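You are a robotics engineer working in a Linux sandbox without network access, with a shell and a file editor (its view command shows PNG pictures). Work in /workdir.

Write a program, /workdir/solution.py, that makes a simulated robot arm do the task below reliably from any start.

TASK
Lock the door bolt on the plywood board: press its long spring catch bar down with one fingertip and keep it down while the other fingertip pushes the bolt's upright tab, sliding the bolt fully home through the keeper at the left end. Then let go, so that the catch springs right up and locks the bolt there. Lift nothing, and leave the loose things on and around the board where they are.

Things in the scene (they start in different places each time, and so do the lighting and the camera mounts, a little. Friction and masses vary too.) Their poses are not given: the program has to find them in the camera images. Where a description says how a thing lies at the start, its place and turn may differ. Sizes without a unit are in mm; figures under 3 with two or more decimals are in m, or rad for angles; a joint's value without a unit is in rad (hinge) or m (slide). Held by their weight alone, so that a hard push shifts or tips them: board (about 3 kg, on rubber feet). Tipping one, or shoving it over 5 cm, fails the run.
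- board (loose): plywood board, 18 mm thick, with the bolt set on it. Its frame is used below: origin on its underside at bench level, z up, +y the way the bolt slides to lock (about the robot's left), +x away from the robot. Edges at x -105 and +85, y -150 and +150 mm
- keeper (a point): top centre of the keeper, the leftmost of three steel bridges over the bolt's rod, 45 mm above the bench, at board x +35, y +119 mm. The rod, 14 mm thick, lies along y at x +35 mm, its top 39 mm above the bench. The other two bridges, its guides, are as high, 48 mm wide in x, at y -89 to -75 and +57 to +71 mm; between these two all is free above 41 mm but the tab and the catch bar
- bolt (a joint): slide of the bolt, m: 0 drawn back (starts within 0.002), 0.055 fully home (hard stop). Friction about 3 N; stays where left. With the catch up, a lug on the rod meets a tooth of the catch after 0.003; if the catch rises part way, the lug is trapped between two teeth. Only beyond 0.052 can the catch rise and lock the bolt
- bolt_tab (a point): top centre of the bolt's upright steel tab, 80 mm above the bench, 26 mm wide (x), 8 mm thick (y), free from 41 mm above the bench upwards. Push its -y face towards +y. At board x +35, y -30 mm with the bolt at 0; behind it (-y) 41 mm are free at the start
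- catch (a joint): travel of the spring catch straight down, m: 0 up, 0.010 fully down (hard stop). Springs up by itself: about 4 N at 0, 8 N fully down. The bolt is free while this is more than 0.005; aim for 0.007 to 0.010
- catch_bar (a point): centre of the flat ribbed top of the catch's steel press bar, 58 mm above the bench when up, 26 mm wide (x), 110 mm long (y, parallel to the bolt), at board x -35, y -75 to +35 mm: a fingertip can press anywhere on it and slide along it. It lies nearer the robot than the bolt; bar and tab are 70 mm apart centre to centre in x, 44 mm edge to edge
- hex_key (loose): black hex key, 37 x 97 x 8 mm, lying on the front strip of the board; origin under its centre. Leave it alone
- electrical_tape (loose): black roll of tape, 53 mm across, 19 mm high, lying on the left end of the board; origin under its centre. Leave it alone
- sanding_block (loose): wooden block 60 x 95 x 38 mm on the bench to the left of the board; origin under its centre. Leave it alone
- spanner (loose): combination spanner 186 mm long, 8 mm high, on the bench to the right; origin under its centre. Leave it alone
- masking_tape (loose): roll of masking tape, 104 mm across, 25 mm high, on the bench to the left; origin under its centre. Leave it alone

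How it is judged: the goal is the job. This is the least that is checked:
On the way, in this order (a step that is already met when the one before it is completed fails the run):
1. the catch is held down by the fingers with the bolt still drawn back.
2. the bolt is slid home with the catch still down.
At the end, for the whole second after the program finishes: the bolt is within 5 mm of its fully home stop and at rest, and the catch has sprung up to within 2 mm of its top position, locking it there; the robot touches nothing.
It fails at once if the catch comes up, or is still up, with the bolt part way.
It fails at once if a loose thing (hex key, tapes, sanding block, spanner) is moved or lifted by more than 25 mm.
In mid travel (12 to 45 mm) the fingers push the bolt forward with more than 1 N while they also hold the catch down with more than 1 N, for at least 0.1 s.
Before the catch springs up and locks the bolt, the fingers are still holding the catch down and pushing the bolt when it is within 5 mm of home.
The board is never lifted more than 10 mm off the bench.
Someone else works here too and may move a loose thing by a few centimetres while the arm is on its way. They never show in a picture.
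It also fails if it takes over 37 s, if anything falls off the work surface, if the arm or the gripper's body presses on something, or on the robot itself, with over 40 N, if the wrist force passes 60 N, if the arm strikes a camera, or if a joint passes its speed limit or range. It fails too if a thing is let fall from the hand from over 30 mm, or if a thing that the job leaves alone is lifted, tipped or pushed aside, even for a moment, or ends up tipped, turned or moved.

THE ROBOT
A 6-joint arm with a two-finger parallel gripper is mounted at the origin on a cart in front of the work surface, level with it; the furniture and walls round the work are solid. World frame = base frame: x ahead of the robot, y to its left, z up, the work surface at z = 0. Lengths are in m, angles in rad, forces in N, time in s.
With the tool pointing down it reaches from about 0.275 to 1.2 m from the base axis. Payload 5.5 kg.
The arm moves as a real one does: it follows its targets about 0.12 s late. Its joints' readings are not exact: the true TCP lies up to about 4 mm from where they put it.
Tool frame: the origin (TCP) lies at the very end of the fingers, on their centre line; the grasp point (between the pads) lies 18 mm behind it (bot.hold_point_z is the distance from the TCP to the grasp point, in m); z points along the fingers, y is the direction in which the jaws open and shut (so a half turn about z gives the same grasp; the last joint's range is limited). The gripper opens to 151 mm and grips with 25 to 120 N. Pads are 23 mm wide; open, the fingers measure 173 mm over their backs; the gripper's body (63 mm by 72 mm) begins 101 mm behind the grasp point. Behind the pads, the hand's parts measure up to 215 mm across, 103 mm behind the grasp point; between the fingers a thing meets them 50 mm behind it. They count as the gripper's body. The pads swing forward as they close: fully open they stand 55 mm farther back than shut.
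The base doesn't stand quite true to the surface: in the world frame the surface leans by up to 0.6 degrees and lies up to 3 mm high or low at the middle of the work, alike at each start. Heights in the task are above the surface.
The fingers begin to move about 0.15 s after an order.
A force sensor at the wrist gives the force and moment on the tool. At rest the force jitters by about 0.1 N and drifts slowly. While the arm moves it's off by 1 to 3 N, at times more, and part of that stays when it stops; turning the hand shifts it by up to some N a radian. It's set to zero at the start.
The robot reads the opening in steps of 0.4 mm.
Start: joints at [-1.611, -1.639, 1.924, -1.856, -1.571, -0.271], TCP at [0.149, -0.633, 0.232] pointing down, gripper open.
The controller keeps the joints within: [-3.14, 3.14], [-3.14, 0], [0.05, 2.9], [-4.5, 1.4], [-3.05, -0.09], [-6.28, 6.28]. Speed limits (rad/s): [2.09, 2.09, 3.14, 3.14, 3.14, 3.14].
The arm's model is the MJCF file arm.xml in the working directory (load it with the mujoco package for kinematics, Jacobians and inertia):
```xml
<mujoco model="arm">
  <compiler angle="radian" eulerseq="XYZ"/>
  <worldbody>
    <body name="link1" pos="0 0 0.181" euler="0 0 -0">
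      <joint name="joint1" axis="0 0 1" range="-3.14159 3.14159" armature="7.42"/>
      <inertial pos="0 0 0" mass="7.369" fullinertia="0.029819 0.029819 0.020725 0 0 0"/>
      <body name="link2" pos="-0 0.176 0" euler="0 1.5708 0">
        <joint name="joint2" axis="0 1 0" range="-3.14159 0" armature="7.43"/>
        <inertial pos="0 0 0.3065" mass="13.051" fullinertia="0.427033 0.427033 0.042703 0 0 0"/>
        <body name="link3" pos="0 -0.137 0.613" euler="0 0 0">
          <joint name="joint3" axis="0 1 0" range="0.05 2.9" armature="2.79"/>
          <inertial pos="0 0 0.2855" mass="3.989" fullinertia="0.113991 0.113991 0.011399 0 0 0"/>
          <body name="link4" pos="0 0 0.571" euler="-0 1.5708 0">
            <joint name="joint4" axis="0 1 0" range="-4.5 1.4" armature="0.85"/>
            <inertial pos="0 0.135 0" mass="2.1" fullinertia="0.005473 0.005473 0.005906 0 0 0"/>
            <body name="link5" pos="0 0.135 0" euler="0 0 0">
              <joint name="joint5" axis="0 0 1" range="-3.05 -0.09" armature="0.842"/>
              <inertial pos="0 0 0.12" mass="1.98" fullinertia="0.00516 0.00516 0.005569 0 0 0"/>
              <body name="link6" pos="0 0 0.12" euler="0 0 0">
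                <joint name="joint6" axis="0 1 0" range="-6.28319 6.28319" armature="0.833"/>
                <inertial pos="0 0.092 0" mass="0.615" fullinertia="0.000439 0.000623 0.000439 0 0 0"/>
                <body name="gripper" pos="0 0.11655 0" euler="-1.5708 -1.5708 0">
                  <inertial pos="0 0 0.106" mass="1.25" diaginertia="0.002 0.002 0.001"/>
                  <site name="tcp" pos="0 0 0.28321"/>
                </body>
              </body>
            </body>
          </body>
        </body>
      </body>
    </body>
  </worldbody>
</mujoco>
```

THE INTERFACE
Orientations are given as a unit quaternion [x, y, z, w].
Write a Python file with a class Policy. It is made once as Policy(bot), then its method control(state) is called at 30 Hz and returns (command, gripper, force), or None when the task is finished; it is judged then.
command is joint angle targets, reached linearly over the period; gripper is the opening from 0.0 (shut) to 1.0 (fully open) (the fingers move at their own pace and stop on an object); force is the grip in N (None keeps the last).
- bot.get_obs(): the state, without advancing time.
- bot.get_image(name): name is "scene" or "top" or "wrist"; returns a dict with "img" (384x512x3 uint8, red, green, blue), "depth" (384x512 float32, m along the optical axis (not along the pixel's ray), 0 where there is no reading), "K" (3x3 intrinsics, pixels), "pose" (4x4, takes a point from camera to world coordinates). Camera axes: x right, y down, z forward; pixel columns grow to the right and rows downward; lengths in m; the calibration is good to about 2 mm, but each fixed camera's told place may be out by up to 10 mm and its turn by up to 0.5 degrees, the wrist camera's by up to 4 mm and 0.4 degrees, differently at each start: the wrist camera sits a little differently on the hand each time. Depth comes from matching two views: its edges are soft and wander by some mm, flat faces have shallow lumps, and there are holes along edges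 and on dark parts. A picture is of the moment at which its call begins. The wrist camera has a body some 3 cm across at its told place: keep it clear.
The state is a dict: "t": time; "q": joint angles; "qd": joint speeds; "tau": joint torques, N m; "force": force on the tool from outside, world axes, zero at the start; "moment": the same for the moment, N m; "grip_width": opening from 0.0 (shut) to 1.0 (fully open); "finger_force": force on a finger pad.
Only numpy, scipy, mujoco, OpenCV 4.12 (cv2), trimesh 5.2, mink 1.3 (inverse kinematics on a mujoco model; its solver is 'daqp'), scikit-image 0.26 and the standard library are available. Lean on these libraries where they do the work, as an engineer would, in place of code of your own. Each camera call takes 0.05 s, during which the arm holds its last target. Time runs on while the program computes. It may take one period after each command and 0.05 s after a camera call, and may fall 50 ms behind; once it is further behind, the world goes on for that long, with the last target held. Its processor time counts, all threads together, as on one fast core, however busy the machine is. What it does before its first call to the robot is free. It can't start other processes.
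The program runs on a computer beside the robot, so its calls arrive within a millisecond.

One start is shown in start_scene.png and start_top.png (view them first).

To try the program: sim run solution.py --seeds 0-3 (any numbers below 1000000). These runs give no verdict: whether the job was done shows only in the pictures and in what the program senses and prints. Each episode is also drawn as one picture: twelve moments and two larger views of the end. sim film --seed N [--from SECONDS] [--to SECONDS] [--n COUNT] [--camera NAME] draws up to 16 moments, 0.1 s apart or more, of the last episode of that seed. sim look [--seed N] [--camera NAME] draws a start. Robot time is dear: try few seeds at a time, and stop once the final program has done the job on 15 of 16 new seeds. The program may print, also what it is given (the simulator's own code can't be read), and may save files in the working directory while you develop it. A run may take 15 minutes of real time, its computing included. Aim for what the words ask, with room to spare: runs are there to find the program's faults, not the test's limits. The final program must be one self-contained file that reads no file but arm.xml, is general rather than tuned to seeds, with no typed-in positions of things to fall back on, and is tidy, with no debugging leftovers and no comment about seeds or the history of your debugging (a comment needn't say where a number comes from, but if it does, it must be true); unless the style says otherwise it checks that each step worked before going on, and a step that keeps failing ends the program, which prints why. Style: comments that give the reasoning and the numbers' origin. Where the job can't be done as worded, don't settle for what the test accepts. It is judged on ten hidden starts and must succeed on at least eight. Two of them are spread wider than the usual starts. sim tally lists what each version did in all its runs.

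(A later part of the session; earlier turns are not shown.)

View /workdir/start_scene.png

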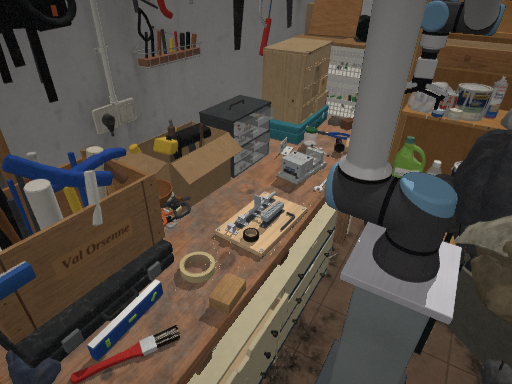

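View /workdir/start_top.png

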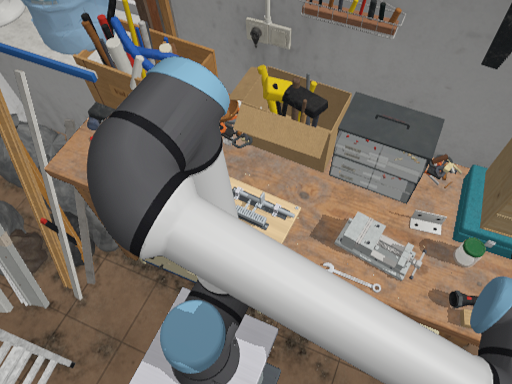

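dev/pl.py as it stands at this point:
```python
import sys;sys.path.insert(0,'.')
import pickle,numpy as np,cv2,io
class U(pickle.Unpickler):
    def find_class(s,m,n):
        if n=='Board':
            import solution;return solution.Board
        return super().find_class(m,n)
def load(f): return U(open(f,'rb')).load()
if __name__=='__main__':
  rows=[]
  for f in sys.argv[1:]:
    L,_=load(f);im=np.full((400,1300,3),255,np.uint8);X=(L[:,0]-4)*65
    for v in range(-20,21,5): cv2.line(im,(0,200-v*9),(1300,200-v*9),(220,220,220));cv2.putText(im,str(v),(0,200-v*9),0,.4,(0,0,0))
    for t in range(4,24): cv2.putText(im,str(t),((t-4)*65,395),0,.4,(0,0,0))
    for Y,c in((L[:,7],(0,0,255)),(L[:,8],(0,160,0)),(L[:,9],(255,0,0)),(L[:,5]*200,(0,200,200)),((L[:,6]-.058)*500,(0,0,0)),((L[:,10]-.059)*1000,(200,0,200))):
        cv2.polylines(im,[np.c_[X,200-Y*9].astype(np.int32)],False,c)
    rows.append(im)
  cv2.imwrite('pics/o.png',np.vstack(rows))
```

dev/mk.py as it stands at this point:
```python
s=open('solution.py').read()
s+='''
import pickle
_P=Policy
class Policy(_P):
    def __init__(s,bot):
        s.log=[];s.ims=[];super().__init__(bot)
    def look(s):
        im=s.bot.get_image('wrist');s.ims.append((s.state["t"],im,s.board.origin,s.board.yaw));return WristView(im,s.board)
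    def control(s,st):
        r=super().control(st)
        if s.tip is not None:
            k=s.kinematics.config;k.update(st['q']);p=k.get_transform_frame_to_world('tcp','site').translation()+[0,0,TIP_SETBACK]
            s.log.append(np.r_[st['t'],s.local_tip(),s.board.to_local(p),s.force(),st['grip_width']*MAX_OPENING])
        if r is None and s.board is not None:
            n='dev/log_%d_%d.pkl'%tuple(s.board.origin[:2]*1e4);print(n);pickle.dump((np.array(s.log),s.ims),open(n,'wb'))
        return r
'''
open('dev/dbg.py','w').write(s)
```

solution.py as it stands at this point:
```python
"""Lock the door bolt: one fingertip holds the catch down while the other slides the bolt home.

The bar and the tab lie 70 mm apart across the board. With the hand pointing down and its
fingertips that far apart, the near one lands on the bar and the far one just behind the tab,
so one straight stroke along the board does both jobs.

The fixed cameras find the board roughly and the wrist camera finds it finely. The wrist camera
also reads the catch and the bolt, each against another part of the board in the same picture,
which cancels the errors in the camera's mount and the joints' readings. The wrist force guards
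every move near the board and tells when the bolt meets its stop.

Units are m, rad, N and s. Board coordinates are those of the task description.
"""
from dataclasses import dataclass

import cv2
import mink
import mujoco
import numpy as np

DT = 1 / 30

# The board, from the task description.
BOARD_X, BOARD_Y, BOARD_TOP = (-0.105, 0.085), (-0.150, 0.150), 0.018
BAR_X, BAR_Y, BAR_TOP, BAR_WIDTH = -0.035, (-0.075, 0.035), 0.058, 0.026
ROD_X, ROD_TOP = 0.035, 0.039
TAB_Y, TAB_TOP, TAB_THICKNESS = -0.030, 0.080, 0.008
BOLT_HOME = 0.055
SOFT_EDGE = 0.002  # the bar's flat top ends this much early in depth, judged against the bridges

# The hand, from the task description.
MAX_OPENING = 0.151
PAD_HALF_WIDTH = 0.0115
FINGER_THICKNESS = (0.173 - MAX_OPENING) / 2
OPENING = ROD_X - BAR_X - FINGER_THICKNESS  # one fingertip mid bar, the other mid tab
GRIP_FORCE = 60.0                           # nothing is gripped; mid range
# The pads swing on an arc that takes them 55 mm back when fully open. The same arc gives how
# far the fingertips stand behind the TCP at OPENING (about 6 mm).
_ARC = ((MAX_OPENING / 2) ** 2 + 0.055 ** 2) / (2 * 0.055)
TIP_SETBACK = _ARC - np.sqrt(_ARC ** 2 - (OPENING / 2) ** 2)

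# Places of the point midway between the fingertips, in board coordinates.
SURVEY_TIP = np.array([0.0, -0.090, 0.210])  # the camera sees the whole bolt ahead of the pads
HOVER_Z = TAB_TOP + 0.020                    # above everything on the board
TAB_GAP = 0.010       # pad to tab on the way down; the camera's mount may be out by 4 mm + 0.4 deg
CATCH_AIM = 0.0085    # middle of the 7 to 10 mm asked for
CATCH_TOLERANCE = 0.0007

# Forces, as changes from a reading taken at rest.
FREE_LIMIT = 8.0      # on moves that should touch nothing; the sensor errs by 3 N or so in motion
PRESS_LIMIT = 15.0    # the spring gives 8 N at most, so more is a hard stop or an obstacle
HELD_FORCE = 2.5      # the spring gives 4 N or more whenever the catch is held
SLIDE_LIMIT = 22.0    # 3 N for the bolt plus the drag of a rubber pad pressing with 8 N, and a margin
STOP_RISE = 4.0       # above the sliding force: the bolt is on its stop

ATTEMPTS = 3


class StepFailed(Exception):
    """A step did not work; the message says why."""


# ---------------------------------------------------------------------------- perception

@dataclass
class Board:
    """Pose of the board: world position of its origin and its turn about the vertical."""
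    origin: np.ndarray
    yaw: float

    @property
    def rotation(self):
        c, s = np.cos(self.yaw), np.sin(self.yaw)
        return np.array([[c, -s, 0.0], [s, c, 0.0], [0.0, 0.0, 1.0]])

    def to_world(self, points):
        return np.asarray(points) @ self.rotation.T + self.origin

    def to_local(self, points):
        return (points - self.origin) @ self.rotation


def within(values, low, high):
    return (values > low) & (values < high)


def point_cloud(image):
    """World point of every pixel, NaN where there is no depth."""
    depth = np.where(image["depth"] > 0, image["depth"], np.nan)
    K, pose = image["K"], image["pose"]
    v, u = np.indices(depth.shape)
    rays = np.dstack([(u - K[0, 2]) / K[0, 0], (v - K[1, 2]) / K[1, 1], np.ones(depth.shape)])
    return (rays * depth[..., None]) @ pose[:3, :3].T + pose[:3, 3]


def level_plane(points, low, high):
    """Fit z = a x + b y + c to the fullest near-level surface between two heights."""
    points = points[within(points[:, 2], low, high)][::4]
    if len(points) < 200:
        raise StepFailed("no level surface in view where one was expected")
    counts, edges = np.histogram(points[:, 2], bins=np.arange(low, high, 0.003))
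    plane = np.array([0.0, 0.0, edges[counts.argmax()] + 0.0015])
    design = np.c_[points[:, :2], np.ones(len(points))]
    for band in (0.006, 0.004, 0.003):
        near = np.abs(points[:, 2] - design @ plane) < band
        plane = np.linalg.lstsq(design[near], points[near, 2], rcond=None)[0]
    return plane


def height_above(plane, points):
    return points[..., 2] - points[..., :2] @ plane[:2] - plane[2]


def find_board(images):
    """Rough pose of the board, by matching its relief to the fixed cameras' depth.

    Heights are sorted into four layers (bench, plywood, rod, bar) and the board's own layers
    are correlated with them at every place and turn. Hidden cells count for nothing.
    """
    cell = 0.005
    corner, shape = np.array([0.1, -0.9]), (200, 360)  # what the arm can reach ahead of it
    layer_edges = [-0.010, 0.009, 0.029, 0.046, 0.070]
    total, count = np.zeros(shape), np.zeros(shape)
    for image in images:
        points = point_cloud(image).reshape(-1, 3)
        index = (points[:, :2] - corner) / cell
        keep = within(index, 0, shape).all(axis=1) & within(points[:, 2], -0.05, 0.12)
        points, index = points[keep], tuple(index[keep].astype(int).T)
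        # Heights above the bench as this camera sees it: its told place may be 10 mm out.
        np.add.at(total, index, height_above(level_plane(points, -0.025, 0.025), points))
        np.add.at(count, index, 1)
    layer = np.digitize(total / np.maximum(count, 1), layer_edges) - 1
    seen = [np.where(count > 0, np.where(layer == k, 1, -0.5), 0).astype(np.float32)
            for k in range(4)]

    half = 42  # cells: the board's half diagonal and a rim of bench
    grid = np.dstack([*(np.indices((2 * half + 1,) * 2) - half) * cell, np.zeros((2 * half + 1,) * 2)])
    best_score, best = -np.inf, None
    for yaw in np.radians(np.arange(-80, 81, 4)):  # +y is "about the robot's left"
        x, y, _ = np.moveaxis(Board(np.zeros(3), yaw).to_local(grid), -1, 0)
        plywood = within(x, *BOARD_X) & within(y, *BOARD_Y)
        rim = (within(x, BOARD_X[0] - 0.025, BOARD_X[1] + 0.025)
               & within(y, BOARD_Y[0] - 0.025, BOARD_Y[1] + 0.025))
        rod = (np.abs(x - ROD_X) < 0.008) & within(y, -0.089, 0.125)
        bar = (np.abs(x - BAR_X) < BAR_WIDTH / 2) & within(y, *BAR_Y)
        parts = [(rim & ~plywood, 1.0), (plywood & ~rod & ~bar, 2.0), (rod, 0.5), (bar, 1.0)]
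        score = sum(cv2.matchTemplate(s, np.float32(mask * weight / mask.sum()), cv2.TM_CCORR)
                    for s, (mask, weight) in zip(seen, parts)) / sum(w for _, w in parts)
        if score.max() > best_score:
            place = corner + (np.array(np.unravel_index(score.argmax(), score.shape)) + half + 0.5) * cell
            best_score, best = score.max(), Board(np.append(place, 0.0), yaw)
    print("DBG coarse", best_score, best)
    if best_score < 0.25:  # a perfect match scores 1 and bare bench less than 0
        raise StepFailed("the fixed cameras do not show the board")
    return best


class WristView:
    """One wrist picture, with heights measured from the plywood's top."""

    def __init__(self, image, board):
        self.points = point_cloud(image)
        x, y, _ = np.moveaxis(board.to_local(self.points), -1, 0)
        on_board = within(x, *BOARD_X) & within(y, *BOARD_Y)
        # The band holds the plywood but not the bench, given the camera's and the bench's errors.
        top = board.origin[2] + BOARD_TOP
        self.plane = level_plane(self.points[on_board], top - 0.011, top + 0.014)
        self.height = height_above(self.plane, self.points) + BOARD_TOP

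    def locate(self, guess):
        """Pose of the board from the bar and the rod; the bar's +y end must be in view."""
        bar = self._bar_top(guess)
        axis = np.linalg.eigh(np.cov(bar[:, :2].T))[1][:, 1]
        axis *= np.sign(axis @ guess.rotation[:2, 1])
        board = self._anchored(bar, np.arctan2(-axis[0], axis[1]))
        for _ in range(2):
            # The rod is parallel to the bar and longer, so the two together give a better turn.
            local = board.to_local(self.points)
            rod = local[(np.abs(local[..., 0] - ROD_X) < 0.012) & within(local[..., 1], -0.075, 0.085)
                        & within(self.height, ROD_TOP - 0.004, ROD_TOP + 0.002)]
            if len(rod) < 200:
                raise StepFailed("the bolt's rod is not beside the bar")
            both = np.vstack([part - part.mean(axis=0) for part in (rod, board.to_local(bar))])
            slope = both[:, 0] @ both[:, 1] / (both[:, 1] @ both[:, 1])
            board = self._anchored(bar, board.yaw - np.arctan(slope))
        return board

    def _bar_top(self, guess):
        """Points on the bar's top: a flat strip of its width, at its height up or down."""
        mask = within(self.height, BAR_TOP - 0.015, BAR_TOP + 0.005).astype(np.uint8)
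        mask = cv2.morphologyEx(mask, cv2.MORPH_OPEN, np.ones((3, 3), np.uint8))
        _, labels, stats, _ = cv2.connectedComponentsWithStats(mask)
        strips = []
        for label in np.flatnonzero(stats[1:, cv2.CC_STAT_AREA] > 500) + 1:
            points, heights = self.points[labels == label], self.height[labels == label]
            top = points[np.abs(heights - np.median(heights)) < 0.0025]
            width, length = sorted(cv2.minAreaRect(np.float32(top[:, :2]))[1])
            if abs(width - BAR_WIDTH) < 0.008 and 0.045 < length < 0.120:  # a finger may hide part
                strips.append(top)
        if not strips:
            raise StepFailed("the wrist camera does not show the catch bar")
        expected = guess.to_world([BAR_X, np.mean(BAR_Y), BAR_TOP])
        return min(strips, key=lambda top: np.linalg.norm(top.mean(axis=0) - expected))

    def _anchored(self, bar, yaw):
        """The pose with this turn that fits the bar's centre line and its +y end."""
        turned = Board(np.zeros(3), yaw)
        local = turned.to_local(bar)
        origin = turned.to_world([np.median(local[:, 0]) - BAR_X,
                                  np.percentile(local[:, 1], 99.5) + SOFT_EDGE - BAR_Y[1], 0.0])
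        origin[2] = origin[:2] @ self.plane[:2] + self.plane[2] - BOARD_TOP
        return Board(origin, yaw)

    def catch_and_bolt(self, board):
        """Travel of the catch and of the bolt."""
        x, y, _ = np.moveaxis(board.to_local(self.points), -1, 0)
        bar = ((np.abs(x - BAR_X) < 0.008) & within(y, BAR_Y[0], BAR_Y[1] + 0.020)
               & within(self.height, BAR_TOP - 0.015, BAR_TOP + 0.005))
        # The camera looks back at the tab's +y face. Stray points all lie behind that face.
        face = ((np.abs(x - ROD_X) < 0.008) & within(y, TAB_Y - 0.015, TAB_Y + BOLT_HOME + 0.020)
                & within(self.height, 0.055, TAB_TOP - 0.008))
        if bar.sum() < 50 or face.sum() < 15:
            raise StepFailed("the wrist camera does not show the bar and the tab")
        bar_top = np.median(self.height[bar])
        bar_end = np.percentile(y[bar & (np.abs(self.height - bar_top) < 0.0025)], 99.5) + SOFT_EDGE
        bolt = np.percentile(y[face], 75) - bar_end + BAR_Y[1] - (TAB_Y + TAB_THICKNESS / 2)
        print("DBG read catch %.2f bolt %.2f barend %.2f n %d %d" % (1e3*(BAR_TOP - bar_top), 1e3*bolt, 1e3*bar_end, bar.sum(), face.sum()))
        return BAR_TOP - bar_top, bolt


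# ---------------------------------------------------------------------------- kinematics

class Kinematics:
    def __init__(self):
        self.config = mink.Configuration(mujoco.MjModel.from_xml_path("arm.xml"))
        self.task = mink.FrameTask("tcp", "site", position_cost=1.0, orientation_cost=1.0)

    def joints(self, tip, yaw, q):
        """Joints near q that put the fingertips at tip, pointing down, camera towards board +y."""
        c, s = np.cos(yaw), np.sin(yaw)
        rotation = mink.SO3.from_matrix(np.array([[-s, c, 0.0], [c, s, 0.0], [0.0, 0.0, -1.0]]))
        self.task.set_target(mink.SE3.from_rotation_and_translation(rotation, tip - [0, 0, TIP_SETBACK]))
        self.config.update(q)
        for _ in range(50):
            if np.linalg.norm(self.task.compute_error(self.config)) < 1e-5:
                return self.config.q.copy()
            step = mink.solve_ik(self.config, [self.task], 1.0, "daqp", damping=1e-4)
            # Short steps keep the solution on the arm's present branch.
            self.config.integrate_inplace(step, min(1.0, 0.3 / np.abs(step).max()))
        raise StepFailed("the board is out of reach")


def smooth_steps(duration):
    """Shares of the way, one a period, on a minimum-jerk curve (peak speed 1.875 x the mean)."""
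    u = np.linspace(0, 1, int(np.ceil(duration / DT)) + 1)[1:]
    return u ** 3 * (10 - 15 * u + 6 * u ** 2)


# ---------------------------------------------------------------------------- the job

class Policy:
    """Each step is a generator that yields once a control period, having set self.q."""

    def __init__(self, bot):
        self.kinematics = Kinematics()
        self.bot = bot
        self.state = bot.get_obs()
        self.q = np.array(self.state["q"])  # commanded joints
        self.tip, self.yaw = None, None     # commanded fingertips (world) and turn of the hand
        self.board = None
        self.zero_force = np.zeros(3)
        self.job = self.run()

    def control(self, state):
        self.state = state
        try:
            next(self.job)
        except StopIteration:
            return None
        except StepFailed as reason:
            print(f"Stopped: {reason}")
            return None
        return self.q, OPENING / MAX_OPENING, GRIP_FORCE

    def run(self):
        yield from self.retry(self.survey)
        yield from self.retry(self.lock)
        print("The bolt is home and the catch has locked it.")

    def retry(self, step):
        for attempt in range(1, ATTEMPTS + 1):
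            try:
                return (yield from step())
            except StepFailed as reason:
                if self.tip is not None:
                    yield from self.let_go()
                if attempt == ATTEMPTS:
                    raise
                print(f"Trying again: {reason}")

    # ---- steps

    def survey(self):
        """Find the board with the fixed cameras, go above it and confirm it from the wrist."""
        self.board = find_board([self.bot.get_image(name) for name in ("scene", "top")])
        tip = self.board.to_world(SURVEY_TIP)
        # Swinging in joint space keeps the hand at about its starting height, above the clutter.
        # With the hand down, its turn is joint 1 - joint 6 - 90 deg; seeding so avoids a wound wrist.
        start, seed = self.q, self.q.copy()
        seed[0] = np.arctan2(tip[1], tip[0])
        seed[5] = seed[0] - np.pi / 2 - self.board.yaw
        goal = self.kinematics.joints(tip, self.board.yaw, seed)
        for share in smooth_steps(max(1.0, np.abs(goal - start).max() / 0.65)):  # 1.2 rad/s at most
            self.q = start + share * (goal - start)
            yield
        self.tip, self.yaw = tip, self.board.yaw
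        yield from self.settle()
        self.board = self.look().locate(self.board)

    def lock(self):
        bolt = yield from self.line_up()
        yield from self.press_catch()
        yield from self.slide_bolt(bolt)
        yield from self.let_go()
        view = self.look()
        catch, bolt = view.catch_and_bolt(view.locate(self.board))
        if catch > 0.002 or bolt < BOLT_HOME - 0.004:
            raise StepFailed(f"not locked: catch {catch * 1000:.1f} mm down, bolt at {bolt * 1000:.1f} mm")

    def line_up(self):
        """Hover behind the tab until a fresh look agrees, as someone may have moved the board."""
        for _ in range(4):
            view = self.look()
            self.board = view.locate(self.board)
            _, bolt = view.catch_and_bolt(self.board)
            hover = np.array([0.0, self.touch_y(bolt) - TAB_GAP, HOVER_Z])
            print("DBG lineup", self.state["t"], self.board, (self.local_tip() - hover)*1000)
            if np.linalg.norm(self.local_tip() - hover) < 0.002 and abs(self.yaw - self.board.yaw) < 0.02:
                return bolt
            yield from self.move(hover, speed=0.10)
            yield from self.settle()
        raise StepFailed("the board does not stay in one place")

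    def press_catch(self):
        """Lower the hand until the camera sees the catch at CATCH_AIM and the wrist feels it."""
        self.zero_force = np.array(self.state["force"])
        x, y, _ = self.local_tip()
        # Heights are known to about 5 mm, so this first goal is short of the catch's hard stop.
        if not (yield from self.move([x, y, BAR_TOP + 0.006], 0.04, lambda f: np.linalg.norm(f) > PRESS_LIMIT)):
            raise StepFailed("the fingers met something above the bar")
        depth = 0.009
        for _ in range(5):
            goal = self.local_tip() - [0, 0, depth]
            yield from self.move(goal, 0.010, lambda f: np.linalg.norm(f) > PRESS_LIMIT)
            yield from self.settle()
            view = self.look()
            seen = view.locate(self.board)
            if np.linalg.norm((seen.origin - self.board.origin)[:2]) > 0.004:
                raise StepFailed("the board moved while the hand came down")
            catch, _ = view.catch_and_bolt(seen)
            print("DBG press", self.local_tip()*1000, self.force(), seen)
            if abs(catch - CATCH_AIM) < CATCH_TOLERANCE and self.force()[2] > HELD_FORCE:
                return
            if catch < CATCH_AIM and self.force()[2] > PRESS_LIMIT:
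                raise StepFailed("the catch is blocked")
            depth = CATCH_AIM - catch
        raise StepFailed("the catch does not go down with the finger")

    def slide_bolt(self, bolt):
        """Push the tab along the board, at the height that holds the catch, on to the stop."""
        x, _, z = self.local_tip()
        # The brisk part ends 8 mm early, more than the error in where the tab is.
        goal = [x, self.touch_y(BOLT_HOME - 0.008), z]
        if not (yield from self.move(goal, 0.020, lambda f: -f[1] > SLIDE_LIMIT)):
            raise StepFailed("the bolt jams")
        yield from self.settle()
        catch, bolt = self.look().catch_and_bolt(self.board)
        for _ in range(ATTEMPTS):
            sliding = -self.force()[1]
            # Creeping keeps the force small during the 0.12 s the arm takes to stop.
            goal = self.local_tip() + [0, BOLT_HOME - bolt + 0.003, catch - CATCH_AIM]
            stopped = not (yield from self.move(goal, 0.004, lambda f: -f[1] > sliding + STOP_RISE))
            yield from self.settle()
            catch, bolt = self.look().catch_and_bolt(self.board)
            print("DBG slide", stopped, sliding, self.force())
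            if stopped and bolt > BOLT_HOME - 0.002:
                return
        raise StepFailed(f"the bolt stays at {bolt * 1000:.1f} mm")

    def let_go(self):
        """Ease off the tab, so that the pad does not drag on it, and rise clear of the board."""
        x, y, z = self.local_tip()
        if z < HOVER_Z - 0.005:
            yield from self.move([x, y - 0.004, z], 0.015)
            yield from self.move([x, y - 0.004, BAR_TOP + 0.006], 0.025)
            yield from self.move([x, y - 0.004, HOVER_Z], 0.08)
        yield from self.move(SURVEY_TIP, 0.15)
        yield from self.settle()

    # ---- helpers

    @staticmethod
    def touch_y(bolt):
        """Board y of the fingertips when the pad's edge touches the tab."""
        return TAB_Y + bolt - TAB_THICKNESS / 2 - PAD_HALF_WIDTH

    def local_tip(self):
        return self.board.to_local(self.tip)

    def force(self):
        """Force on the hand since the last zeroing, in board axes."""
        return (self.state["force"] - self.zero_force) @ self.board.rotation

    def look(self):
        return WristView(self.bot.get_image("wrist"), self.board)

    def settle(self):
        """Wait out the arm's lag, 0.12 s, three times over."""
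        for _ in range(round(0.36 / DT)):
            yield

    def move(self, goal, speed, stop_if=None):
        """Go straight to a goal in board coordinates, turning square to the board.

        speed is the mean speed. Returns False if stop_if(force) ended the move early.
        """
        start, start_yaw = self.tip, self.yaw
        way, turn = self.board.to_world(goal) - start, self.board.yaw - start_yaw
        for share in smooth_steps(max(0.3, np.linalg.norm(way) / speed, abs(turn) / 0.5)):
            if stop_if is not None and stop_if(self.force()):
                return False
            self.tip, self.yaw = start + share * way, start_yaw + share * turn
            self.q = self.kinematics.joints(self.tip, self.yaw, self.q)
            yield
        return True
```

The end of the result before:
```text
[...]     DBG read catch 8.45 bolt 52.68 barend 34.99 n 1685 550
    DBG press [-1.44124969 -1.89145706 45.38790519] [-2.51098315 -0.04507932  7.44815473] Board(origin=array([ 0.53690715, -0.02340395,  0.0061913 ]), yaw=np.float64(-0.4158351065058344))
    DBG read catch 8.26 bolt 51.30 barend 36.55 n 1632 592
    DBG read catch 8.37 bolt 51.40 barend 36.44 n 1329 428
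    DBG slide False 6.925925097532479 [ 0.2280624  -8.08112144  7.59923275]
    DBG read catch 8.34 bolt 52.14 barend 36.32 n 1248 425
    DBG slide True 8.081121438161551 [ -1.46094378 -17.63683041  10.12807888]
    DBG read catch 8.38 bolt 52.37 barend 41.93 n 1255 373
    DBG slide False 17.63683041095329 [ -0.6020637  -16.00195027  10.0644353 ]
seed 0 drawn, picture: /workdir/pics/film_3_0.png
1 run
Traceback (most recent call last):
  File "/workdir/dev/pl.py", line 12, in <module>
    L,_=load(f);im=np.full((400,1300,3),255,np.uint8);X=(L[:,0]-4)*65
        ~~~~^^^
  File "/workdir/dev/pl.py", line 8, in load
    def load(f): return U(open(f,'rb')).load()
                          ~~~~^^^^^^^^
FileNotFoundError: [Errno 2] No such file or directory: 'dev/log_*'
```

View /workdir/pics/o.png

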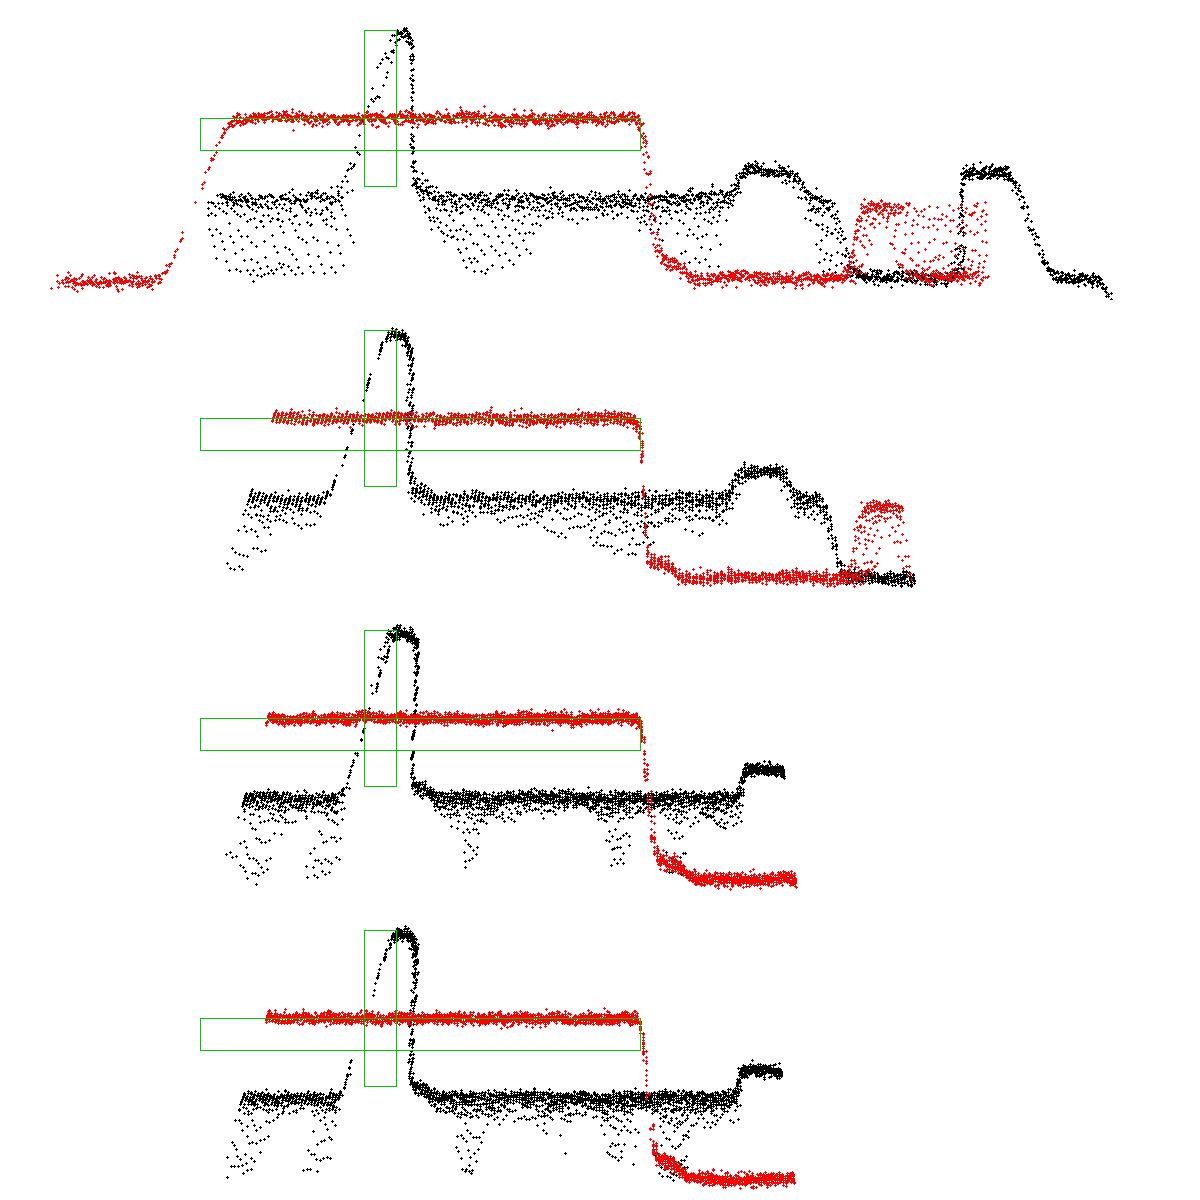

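```bash
cd /workdir; cat > dev/ed.py <<'E'
class Ed:
    def __init__(s): s.s=open('solution.py').read()
    def cut(s,a,b,new=''):
        i=s.s.index(a);j=s.s.index(b,i);s.s=s.s[:i]+new+s.s[j:]
    def rep(s,a,b):
        assert a in s.s,a
        s.s=s.s.replace(a,b)
    def save(s): open('solution.py','w').write(s.s)
E
PYTHONPATH=dev python - <<'E'
from ed import Ed
e=Ed()
e.rep("TAB_Y, TAB_TOP","GUIDE_Y, GUIDE_TOP = 0.064, 0.045  # middle of the left guide\nTAB_Y, TAB_TOP")
e.cut("    def catch_and_bolt","\n\n# ---------------------------------------------------------------------------- kinem",'''    def catch(self, board):
        """Travel of the catch: the bar's top against the plywood."""
        x, y, _ = np.moveaxis(board.to_local(self.points), -1, 0)
        bar = ((np.abs(x - BAR_X) < 0.008) & within(y, *BAR_Y)
               & within(self.height, BAR_TOP - 0.015, BAR_TOP + 0.005))
        if bar.sum() < 50:
            raise StepFailed("the wrist camera does not show the catch bar")
        print("DBG   catch %.2f" % (1e3*(BAR_TOP - np.median(self.height[bar]))))
        return BAR_TOP - np.median(self.height[bar])

    def bolt(self, board):
        """Travel of the bolt: the tab's +y face against the middle of the left guide."""
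        x, y, _ = np.moveaxis(board.to_local(self.points), -1, 0)
        over_rod = np.abs(x - ROD_X) < 0.007
        face = (over_rod & within(y, TAB_Y - 0.015, TAB_Y + BOLT_HOME + 0.020)
                & within(self.height, 0.055, TAB_TOP - 0.008))
        guide = (over_rod & (np.abs(y - GUIDE_Y) < 0.020)
                 & within(self.height, (ROD_TOP + GUIDE_TOP) / 2, GUIDE_TOP + 0.004))
        if face.sum() < 15 or guide.sum() < 50:
            raise StepFailed("the wrist camera does not show the tab and the guide")
        # The camera looks back at the face, so the stray points of soft edges all lie behind it.
        face_y = np.percentile(y[face], 75) - np.median(y[guide]) + GUIDE_Y
        print("DBG   bolt %.2f guide %.2f n %d %d" % (1e3*(face_y - (TAB_Y + TAB_THICKNESS / 2)), 1e3*np.median(y[guide]), face.sum(), guide.sum()))
        return face_y - (TAB_Y + TAB_THICKNESS / 2)
''')
e.cut("    def lock(self)","    def line_up",'''    def lock(self):
        yield from self.line_up()
        yield from self.press_catch()
        yield from self.slide_bolt()
        yield from self.let_go()
        view = self.look()
        catch, bolt = view.catch(self.board), view.bolt(self.board)
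        if catch > 0.002 or bolt < BOLT_HOME - 0.003:
            raise StepFailed(f"not locked: catch {catch * 1000:.1f} mm down, bolt at {bolt * 1000:.1f} mm")

''')
e.rep("_, bolt = view.catch_and_bolt(self.board)\n            hover = np.array([0.0, self.touch_y(bolt) - TAB_GAP","hover = np.array([0.0, self.touch_y(view.bolt(self.board)) - TAB_GAP")
e.rep("                return bolt\n","                return\n")
e.rep("catch, _ = view.catch_and_bolt(seen)","catch = view.catch(seen)")
e.cut("    def slide_bolt","    # ---- helpers",'''    def slide_bolt(self):
        """Push the tab along the board, at the height that holds the catch, on to the stop."""
        x, _, z = self.local_tip()
        # The brisk part ends 8 mm early, more than the error in where the tab is.
        goal = [x, self.touch_y(BOLT_HOME - 0.008), z]
        if not (yield from self.move(goal, 0.020, lambda f: -f[1] > SLIDE_LIMIT)):
            raise StepFailed("the bolt jams")
        yield from self.settle()
        view = self.look()
        bolt = view.bolt(self.board);view.catch(self.board)
        for _ in range(ATTEMPTS):
            limit = STOP_RISE - self.force()[1]
            goal = self.local_tip() + [0, BOLT_HOME - bolt + 0.0015, 0]
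            stopped = not (yield from self.move(goal, 0.004, lambda f: -f[1] > limit))
            yield from self.settle()
            view = self.look()
            bolt = view.bolt(self.board);view.catch(self.board)
            print("DBG slide", stopped, limit, self.force())
            if bolt > BOLT_HOME - 0.002:
                return
        raise StepFailed(f"the bolt stays at {bolt * 1000:.1f} mm")

    def let_go(self):
        """Ease off the tab, so that the pad does not drag on it, and rise clear of the board."""
        x, y, z = self.local_tip()
        if z < HOVER_Z - 0.005:
            yield from self.move([x, y - 0.004, z], 0.015)
            yield from self.move([x, y - 0.004, BAR_TOP + 0.006], 0.025)
            yield from self.move([x, y - 0.004, HOVER_Z], 0.08)
        yield from self.settle()

''')
e.rep("                    yield from self.let_go()\n                if attempt","                    yield from self.let_go()\n                if attempt")
e.save()
E
sed -i 's/if r is None and s.board/if (r is None or 36.5<st["t"]<36.54) and s.board/' dev/mk.py
python dev/mk.py; sim run dev/dbg.py --seeds 0-1; python dev/pl.py dev/log_*
```

```text
seed 0: ran (5.5 s, 0.17 s of it while the program computed)
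  peaks (forces smoothed over 0.04 s; joint_speed as a share of its limit): {'wrist_N': 1.5, 'joint_speed': 0.4}
  printed:
    DBG coarse 0.5663948 Board(origin=array([ 0.5325, -0.0375,  0.    ]), yaw=np.float64(-0.4188790204786391))
    Trying again: the wrist camera does not show the tab and the guide
    Trying again: the wrist camera does not show the tab and the guide
    Stopped: the wrist camera does not show the tab and the guide
    dev/log_5279_-339.pkl
seed 1: ran (6.14 s, 0.17 s of it while the program computed)
  peaks (forces smoothed over 0.04 s; joint_speed as a share of its limit): {'wrist_N': 1.09, 'joint_speed': 0.38}
  printed:
    DBG coarse 0.6602345 Board(origin=array([0.5225, 0.0675, 0.    ]), yaw=np.float64(0.20943951023931956))
    Trying again: the wrist camera does not show the tab and the guide
    Trying again: the wrist camera does not show the tab and the guide
    Stopped: the wrist camera does not show the tab and the guide
    dev/log_5175_551.pkl
seed 0 drawn, picture: /workdir/pics/film_5_0.png
seed 1 drawn, picture: /workdir/pics/film_5_1.png
2 run
```

```bash
cd /workdir; rm dev/log_*; PYTHONPATH=dev python - <<'E'
from ed import Ed
e=Ed()
e.rep("[0.0, -0.090, 0.210])  # the camera sees the whole bolt ahead of the pads","[0.0, -0.040, 0.210])  # the whole bar is in view, with 50 mm to spare")
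e.cut("    def bolt(self","\n\n# ---------------------------------------------------------------------------- kinem",'''    def tab(self, board):
        """Board y of the middle of the tab, from its +y face."""
        x, y, _ = np.moveaxis(board.to_local(self.points), -1, 0)
        face = ((np.abs(x - ROD_X) < 0.007) & within(y, TAB_Y - 0.015, TAB_Y + BOLT_HOME + 0.020)
                & within(self.height, 0.055, TAB_TOP - 0.008))
        if face.sum() < 15:
            raise StepFailed("the wrist camera does not show the tab")
        # The camera looks back at the face, so the stray points of soft edges all lie behind it.
        print("DBG   tab %.2f n %d" % (1e3*(np.percentile(y[face], 75) - TAB_THICKNESS / 2), face.sum()))
        return np.percentile(y[face], 75) - TAB_THICKNESS / 2

    def bolt(self, board):
        """Travel of the bolt: the tab against the left guide, true even if the board has crept."""
        x, y, _ = np.moveaxis(board.to_local(self.points), -1, 0)
        guide = ((np.abs(x - ROD_X) < 0.007) & (np.abs(y - GUIDE_Y) < 0.020)
                 & within(self.height, (ROD_TOP + GUIDE_TOP) / 2, GUIDE_TOP + 0.004))
        if guide.sum() < 50:
            raise StepFailed("the wrist camera does not show the left guide")
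        b = (self.tab(board) - TAB_Y) - (np.median(y[guide]) - GUIDE_Y)
        print("DBG   bolt %.2f guide %.2f" % (1e3*b, 1e3*np.median(y[guide])))
        return b
''')
e.rep("self.touch_y(view.bolt(self.board))","self.touch_y(view.tab(self.board) - TAB_Y)")
e.save()
E
python dev/mk.py; sim run dev/dbg.py --seeds 0-1; python dev/pl.py dev/log_*
```

View /workdir/pics/o.png

```text
seed 0: ran (17.72 s, 0.14 s of it while the program computed)
  peaks (forces smoothed over 0.04 s; joint_speed as a share of its limit): {'wrist_N': 17.22, 'joint_speed': 0.48}
  printed:
    DBG coarse 0.5663948 Board(origin=array([ 0.5325, -0.0375,  0.    ]), yaw=np.float64(-0.4188790204786391))
    DBG   tab -28.00 n 67
    DBG lineup 2.7083 Board(origin=array([ 0.52822161, -0.03414622,  0.00659769]), yaw=np.float64(-0.4330917126908971)) [  5.85937765  12.26030145 103.40230687]
    DBG   tab -28.70 n 127
    DBG lineup 4.2417 Board(origin=array([ 0.52924506, -0.03426153,  0.00610944]), yaw=np.float64(-0.4210169624610839)) [-1.62724695  0.38417372  0.48825118]
    DBG   catch 0.13
    DBG press [ -1.62724695 -53.81397388  55.        ] [ 0.48565958  0.10265129 -0.55907036] Board(origin=array([ 0.53008124, -0.03377604,  0.0059028 ]), yaw=np.float64(-0.4171476761971433))
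    DBG   catch 7.60
    DBG press [ -1.62724695 -53.81397388  46.63087633] [-2.13913062 -0.70673724  6.59433448] Board(origin=array([ 0.53007157, -0.03405708,  0.00584177]), yaw=np.float64(-0.42210444906254296))
    DBG   catch 8.44
    DBG press [ -1.62724695 -53.81397388  45.7302207 ] [-2.14000781 -0.7598539   6.94053295] Board(origin=array([ 0.53032571, -0.03345512,  0.00583239]), yaw=np.float64(-0.4180415143280988))
    DBG   tab 14.94 n 352
    DBG   bolt 44.51 guide 64.43
    DBG   catch 7.91
    DBG   tab 25.53 n 417
    DBG   bolt 54.92 guide 64.60
    DBG   catch 7.70
    DBG slide True 15.266899429375586 [  1.87608737 -15.05122807   7.44540304]
    DBG   catch 0.15
    DBG   tab 25.34 n 187
    DBG   bolt 54.46 guide 64.89
    The bolt is home and the catch has locked it.
    dev/log_5292_-342.pkl
seed 1: ran (17.48 s, 0.15 s of it while the program computed)
  peaks (forces smoothed over 0.04 s; joint_speed as a share of its limit): {'wrist_N': 15.87, 'joint_speed': 0.43}
  printed:
    DBG coarse 0.6602345 Board(origin=array([0.5225, 0.0675, 0.    ]), yaw=np.float64(0.20943951023931956))
    DBG   tab -28.28 n 64
    DBG lineup 3.3833 Board(origin=array([0.51761871, 0.05515027, 0.00428081]), yaw=np.float64(0.24657176462951452)) [  6.26303675  24.59141988 105.719191  ]
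    DBG   tab -29.04 n 133
    DBG lineup 4.95 Board(origin=array([0.51827603, 0.05641414, 0.00402809]), yaw=np.float64(0.2518661594567466)) [-1.23627643 -0.29405696  0.2527159 ]
    DBG   catch 1.29
    DBG press [ -1.23627643 -54.83849746  55.        ] [-1.70290202  0.80436958  4.43257946] Board(origin=array([0.51877859, 0.05760817, 0.0039778 ]), yaw=np.float64(0.27369040734035927))
    DBG   catch 8.25
    DBG press [ -1.23627643 -54.83849746  47.79364932] [-2.67081556  0.86484651  7.31704181] Board(origin=array([0.51871892, 0.05782226, 0.00398159]), yaw=np.float64(0.27240314926965414))
    DBG   tab 15.45 n 274
    DBG   bolt 45.68 guide 63.77
    DBG   catch 7.11
    DBG   tab 25.13 n 298
    DBG   bolt 55.69 guide 63.44
    DBG   catch 6.95
    DBG slide True 14.447883552941443 [  2.44151556 -14.54654933   2.91074942]
    DBG   catch 0.11
    DBG   tab 23.95 n 172
    DBG   bolt 54.61 guide 63.33
    The bolt is home and the catch has locked it.
    dev/log_5182_564.pkl
seed 0 drawn, picture: /workdir/pics/film_7_0.png
seed 1 drawn, picture: /workdir/pics/film_7_1.png
2 run
```

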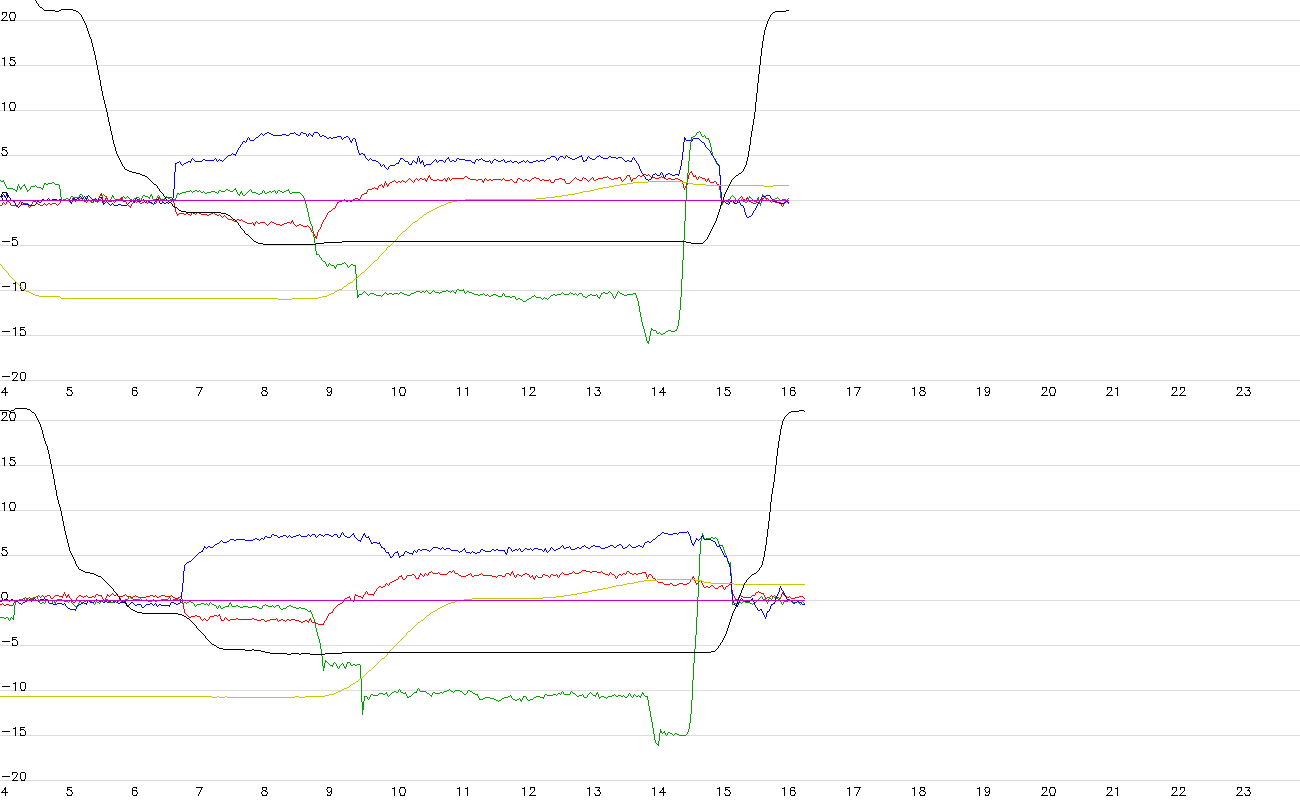

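```bash
cd /workdir; cat > dev/t3.py <<'E'
import sys,glob;sys.path.insert(0,'.')
from pl import load
from solution import *
rows=[]
for f in sorted(glob.glob('dev/log_*')):
    L,ims=load(f);print(f);row=[]
    for t,im,o,yaw in ims:
        b=Board(o,yaw);v=WristView(im,b)
        try: c=v.locate(b)
        except StepFailed as e: print(e);c=b
        print('%.1f'%t,np.round(c.origin*1000,1),round(c.yaw,4),'slope',np.round(v.plane[:2]@b.rotation[:2,:2],4))
        l=c.to_local(v.points);img=np.zeros((400,260,3),np.uint8)
        rod=(np.abs(l[...,0]-ROD_X)<.012)&within(l[...,1],-.075,.085)&within(v.height,.035,.041)
        try: bar=c.to_local(v._bar_top(b))
        except StepFailed: bar=l[rod][:1]
        for p in (l[rod],bar): img[np.clip(200-p[:,1]*2000,0,399).astype(int),np.clip(130+p[:,0]*2000,0,259).astype(int)]=255
        img[:,200]=(0,0,255);img[:,60]=(0,0,255);row.append(img)
    rows.append(np.hstack([row[i] for i in (0,2,3,4,-2,-1)]))
cv2.imwrite('pics/o.png',np.vstack(rows))
E
python dev/t3.py
```

View /workdir/pics/o.png

View /workdir/pics/film_7_1.png

```text
dev/log_5182_564.pkl
3.4 [517.7  55.3   4.3] 0.2459 slope [ 0.0031 -0.0103]
3.4 [517.6  55.2   4.3] 0.2466 slope [ 0.0026 -0.0105]
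5.0 [518.3  56.4   4. ] 0.2519 slope [ 0.0019 -0.0101]
7.2 [518.8  57.6   4. ] 0.2737 slope [ 0.002  -0.0106]
8.3 [518.7  57.8   4. ] 0.2724 slope [ 0.0025 -0.0104]
11.6 [521.9  60.2   4.1] 0.2796 slope [ 0.0025 -0.0112]
14.3 [522.5  61.5   4.2] 0.2899 slope [ 0.0028 -0.0112]
16.1 [520.6  59.1   4.3] 0.2623 slope [ 0.0027 -0.0105]
dev/log_5292_-342.pkl
2.7 [528.4 -34.2   6.6] -0.4346 slope [ 0.0016 -0.0074]
2.7 [528.2 -34.1   6.6] -0.4331 slope [ 0.0016 -0.0073]
4.2 [529.2 -34.3   6.1] -0.421 slope [ 0.0019 -0.0068]
6.5 [530.1 -33.8   5.9] -0.4171 slope [ 0.0023 -0.007 ]
7.8 [530.1 -34.1   5.8] -0.4221 slope [ 0.0021 -0.0071]
8.5 [530.3 -33.5   5.8] -0.418 slope [ 0.0024 -0.0072]
11.7 [534.5 -32.5   6.1] -0.397 slope [ 0.0027 -0.0084]
14.5 [536.5 -32.9   6.2] -0.394 slope [ 0.0025 -0.0082]
16.4 [534.  -32.9   6.5] -0.4019 slope [ 0.0024 -0.0082]
```

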